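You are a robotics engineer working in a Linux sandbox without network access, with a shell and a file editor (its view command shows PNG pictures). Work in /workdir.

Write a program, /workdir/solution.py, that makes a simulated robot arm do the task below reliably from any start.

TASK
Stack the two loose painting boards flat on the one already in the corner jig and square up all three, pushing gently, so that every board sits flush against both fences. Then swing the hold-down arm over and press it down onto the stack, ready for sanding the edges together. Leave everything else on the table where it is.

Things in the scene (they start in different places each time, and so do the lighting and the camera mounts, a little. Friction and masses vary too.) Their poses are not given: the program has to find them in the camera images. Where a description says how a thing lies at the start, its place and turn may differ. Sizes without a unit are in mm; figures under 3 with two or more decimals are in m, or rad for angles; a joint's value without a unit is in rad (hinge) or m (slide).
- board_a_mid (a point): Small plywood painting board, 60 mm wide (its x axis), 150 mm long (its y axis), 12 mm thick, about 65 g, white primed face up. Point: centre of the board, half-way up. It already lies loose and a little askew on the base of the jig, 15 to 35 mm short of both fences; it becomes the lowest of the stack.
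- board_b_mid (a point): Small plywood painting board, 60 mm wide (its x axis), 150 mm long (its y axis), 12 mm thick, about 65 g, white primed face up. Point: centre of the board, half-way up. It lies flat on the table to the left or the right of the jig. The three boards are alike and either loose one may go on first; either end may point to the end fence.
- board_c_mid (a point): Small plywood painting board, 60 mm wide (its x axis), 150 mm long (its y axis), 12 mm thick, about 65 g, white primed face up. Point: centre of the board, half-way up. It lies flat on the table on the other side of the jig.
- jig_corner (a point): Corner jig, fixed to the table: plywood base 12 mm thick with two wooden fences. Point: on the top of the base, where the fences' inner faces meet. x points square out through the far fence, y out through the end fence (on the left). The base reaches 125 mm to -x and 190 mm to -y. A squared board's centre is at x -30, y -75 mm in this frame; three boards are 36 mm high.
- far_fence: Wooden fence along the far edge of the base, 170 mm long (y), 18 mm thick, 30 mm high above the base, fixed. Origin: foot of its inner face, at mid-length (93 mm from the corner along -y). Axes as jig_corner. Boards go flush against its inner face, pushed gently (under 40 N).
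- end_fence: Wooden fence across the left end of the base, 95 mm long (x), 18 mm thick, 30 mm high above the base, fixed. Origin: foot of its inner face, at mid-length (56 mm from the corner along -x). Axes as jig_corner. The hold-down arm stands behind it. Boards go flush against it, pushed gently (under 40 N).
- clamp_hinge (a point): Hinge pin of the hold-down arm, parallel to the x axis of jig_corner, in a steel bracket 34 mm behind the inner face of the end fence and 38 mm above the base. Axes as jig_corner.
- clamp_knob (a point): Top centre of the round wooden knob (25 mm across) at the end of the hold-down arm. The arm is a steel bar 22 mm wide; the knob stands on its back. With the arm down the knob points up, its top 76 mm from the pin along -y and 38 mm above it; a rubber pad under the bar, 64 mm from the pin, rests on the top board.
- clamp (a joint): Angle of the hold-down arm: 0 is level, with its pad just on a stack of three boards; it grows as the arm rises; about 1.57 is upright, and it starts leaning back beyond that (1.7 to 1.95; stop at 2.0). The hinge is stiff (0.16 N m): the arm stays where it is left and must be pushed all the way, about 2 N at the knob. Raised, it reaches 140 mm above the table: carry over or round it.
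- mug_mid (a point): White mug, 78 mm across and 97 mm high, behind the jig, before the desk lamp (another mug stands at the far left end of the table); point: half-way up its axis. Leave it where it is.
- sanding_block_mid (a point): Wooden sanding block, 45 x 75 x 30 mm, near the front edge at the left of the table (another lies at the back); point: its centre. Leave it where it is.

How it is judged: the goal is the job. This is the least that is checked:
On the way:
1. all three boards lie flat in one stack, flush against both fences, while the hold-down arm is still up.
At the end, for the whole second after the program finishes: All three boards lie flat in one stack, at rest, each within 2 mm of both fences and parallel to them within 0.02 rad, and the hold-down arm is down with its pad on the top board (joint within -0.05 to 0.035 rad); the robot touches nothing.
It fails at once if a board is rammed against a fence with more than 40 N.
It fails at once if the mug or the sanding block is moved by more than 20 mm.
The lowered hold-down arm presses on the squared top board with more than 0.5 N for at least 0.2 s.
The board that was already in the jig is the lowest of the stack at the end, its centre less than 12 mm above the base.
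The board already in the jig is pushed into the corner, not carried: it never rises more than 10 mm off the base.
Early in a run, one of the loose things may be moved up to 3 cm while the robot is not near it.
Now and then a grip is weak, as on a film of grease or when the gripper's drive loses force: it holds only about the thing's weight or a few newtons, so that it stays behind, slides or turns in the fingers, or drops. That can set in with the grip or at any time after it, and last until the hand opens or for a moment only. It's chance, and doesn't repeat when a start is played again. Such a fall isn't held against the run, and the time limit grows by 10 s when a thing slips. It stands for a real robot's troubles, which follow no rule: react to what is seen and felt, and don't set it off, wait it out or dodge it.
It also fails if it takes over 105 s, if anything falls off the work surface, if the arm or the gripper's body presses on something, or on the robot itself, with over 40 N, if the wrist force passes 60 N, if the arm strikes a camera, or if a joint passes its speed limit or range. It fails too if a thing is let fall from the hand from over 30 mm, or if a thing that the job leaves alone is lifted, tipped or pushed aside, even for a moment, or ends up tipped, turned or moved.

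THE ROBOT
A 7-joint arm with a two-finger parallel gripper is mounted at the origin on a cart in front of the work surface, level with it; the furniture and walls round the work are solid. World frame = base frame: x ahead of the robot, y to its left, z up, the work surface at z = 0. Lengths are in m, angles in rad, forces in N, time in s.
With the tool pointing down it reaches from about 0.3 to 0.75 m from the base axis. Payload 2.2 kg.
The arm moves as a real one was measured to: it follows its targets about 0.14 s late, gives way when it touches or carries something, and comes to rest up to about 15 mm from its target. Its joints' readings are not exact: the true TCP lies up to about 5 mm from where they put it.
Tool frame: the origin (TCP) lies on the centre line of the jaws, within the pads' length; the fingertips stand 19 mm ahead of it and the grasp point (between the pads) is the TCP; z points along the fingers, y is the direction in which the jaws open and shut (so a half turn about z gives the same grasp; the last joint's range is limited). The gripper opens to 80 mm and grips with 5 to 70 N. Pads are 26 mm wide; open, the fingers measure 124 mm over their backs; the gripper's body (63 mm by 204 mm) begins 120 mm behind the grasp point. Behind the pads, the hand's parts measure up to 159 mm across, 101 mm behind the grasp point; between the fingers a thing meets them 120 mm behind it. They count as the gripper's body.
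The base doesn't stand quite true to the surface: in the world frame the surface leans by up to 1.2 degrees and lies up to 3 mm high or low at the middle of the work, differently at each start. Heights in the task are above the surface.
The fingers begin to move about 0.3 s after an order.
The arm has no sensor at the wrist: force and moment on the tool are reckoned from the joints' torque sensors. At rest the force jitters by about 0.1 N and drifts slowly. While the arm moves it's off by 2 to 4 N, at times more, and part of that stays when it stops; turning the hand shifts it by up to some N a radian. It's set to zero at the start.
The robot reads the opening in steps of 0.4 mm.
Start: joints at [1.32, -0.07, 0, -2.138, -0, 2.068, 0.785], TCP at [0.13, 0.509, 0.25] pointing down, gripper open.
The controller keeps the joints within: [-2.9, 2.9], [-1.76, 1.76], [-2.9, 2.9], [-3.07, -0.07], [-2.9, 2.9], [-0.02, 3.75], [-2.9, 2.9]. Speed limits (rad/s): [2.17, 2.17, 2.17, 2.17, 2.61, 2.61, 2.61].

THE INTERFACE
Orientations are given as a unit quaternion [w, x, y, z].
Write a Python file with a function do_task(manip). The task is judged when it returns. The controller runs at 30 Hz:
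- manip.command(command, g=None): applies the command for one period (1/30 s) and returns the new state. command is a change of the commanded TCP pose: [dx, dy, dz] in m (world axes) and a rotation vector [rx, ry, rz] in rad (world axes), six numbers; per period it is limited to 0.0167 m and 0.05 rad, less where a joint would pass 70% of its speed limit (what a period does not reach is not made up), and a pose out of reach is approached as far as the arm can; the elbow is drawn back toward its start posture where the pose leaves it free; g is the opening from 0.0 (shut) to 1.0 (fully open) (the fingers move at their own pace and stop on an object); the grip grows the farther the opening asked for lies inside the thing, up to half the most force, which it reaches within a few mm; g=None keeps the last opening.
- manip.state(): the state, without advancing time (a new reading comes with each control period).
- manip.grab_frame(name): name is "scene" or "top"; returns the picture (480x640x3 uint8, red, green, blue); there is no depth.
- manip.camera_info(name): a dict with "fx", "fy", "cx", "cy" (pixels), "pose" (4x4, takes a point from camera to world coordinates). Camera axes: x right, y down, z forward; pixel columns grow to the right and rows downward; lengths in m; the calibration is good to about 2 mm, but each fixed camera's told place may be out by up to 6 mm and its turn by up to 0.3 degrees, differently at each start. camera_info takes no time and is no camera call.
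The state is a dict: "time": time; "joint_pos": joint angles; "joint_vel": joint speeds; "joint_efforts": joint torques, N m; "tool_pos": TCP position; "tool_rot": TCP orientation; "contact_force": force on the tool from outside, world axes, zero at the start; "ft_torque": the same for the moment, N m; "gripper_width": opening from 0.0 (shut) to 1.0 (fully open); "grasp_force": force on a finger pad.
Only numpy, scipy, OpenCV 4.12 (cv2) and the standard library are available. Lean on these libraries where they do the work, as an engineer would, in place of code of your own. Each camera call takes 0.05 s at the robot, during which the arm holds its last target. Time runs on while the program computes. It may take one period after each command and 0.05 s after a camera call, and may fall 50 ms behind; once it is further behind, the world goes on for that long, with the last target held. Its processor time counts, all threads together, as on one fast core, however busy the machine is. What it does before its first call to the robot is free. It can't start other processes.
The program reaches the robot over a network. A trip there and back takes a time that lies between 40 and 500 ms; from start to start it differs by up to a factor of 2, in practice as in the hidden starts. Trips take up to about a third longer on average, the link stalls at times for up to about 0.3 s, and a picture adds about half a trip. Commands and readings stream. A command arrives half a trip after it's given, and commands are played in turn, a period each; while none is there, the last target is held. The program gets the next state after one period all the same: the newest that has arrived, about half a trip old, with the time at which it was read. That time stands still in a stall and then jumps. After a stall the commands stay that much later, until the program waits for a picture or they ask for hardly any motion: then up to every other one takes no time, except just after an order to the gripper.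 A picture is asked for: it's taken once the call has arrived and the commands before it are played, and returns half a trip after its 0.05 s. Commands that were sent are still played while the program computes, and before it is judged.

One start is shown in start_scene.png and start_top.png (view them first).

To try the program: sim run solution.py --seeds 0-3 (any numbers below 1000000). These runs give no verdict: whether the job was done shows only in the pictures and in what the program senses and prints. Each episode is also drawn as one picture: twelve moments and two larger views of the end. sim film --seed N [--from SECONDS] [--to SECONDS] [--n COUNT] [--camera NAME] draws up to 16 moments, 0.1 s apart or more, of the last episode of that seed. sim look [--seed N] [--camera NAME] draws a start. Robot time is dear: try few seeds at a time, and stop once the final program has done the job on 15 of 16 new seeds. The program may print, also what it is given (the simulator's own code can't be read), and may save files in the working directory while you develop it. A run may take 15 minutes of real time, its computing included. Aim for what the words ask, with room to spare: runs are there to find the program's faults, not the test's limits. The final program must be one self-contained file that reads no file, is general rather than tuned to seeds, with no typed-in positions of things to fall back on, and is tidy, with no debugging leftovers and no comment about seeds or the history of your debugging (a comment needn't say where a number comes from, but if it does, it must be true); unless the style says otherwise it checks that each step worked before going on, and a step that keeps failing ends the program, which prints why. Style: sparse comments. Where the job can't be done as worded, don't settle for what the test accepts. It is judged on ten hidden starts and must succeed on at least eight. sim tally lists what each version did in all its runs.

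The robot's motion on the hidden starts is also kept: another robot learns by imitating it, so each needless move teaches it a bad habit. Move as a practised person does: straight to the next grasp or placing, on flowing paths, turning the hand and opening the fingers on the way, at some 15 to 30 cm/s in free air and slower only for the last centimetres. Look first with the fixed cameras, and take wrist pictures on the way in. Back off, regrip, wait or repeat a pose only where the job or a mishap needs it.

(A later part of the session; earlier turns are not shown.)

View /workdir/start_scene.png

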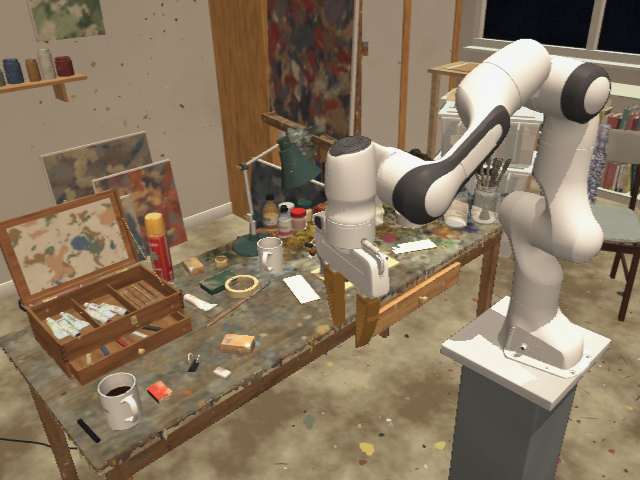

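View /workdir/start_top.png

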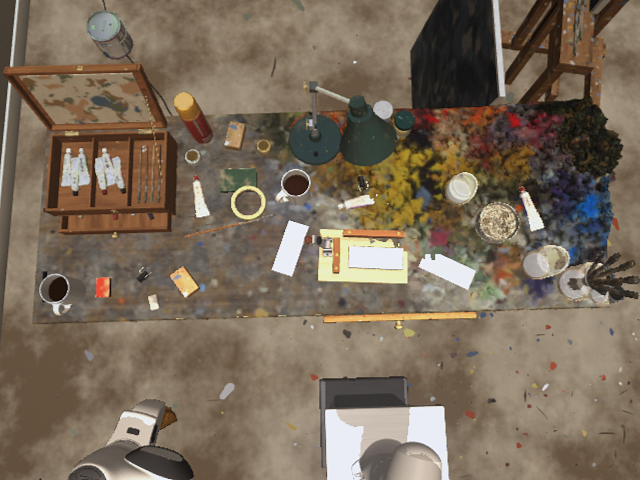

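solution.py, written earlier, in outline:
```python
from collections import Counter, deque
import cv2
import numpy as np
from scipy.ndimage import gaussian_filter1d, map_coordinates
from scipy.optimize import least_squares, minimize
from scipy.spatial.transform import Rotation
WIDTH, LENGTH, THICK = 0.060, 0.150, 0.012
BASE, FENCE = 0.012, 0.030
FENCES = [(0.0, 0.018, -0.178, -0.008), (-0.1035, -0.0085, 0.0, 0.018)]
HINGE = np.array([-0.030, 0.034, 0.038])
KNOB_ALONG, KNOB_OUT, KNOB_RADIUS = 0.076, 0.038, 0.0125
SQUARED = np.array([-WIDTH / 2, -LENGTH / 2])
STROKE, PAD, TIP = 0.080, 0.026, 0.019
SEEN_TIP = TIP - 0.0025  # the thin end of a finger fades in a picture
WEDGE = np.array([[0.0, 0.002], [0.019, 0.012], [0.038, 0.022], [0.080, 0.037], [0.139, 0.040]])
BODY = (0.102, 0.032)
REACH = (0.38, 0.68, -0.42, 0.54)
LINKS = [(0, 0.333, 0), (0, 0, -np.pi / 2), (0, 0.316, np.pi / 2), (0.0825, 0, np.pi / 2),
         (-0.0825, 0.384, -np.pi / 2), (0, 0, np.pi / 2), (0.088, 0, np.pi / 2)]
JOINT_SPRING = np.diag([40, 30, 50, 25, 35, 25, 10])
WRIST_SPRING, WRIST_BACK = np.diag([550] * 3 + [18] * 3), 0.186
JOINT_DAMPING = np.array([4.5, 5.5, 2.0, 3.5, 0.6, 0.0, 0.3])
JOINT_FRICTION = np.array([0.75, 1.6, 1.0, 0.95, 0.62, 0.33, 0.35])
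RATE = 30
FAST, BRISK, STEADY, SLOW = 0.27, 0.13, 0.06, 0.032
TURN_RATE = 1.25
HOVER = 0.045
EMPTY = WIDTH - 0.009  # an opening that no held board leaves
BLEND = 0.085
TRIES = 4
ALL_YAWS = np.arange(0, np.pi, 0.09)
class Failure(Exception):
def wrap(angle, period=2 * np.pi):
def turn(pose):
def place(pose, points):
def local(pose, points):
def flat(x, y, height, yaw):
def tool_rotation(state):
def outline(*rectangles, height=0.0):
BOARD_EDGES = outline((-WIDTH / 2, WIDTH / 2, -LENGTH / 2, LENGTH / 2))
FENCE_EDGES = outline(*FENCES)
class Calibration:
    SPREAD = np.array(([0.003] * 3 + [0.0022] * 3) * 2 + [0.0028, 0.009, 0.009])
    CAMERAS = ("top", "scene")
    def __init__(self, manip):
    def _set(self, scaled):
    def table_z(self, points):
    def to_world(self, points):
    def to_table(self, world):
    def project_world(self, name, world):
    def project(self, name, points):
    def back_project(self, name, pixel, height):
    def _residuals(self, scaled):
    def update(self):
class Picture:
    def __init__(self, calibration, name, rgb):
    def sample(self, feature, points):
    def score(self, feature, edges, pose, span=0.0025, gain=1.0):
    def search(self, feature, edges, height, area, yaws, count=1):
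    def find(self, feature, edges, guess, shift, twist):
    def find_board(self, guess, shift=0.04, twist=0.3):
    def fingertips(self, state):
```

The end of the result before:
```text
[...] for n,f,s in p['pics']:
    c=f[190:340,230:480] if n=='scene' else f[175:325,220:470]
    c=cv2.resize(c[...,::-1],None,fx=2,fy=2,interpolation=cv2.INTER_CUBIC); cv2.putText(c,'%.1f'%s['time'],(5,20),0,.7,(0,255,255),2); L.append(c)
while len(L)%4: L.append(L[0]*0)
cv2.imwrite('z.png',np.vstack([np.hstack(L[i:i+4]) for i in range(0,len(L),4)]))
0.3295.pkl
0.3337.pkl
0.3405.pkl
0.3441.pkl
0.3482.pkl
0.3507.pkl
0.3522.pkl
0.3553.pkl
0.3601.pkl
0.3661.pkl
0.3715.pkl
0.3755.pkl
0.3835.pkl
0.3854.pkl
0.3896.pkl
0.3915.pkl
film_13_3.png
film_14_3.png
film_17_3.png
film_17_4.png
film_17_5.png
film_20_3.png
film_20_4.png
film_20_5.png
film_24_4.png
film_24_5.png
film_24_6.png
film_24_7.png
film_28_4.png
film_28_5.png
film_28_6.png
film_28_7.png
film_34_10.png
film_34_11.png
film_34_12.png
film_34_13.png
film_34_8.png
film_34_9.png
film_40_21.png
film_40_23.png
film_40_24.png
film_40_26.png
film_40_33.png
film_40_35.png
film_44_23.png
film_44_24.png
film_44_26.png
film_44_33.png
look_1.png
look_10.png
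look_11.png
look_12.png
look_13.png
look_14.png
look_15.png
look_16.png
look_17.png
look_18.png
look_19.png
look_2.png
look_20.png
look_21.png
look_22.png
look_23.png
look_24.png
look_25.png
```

```bash
cd /workdir && cat > jl.py <<'E'
import sys,pickle
from solution import *
np.set_printoptions(precision=2,suppress=True,linewidth=220)
for k in sys.argv[1:]:
    p=pickle.load(open(f'r/{k}.pkl','rb'))
    L=p['log']; print(k,len(L),L[-1][0]['time'])
    q=np.array([s['joint_pos'] for s,*_ in L]); v=np.array([s['joint_vel'] for s,*_ in L])
    print(' qmin',q.min(0),'\n qmax',q.max(0),'\n vmax',np.abs(v).max(0)/([2.17]*4+[2.61]*3), [round(L[i][0]['time'],1) for i in np.abs(v).argmax(0)])
E
python3 jl.py 0.3405 0.3896 0.3507 0.3482 0.3295 0.3661
```

```text
0.3405 863 32.575
 qmin [-0.29 -0.71 -0.26 -2.72 -0.08  2.   -1.34] 
 qmax [ 1.32  0.68  0.2  -1.65  0.13  2.75  1.17] 
 vmax [0.2  0.5  0.11 0.34 0.14 0.33 0.49] [9.9, 16.6, 14.6, 27.6, 18.9, 18.5, 6.9]
0.3896 843 30.4333
 qmin [-0.32 -0.07 -0.25 -2.5  -0.09  2.07 -1.61] 
 qmax [ 1.32  0.59  0.18 -1.77  0.14  2.7   1.31] 
 vmax [0.2  0.29 0.11 0.34 0.07 0.26 0.62] [9.7, 6.0, 1.2, 25.6, 2.5, 7.6, 6.6]
0.3507 1017 36.875
 qmin [-0.23 -0.75 -0.34 -2.75 -0.68  2.01 -1.37] 
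 qmax [ 1.32  0.69  0.32 -1.65  0.14  2.7   1.47] 
 vmax [0.23 0.47 0.3  0.38 0.43 0.29 0.71] [16.5, 7.9, 13.8, 7.8, 10.1, 9.6, 13.9]
0.3482 1004 36.8583
 qmin [-0.3  -0.74 -0.29 -2.74 -0.05  2.01 -1.08] 
 qmax [ 1.32  0.42  0.19 -2.04  0.3   2.77  0.86] 
 vmax [0.19 0.42 0.14 0.26 0.3  0.27 0.63] [2.5, 10.4, 8.6, 32.1, 14.0, 7.3, 10.8]
0.3295 1031 37.5917
 qmin [-0.31 -0.07 -0.25 -2.43 -0.1   2.07 -1.65] 
 qmax [ 1.32  0.54  0.21 -1.87  0.09  2.67  0.85] 
 vmax [0.2  0.28 0.12 0.23 0.07 0.24 0.54] [9.8, 6.2, 1.4, 32.8, 13.7, 7.5, 25.1]
0.3661 836 29.8417
 qmin [-0.16 -0.07 -0.26 -2.64 -0.07  2.07 -0.79] 
 qmax [ 1.32  0.65  0.19 -1.72  0.17  2.76  1.18] 
 vmax [0.17 0.27 0.13 0.29 0.07 0.27 0.55] [9.8, 13.6, 13.9, 2.7, 25.4, 7.7, 7.1]
```

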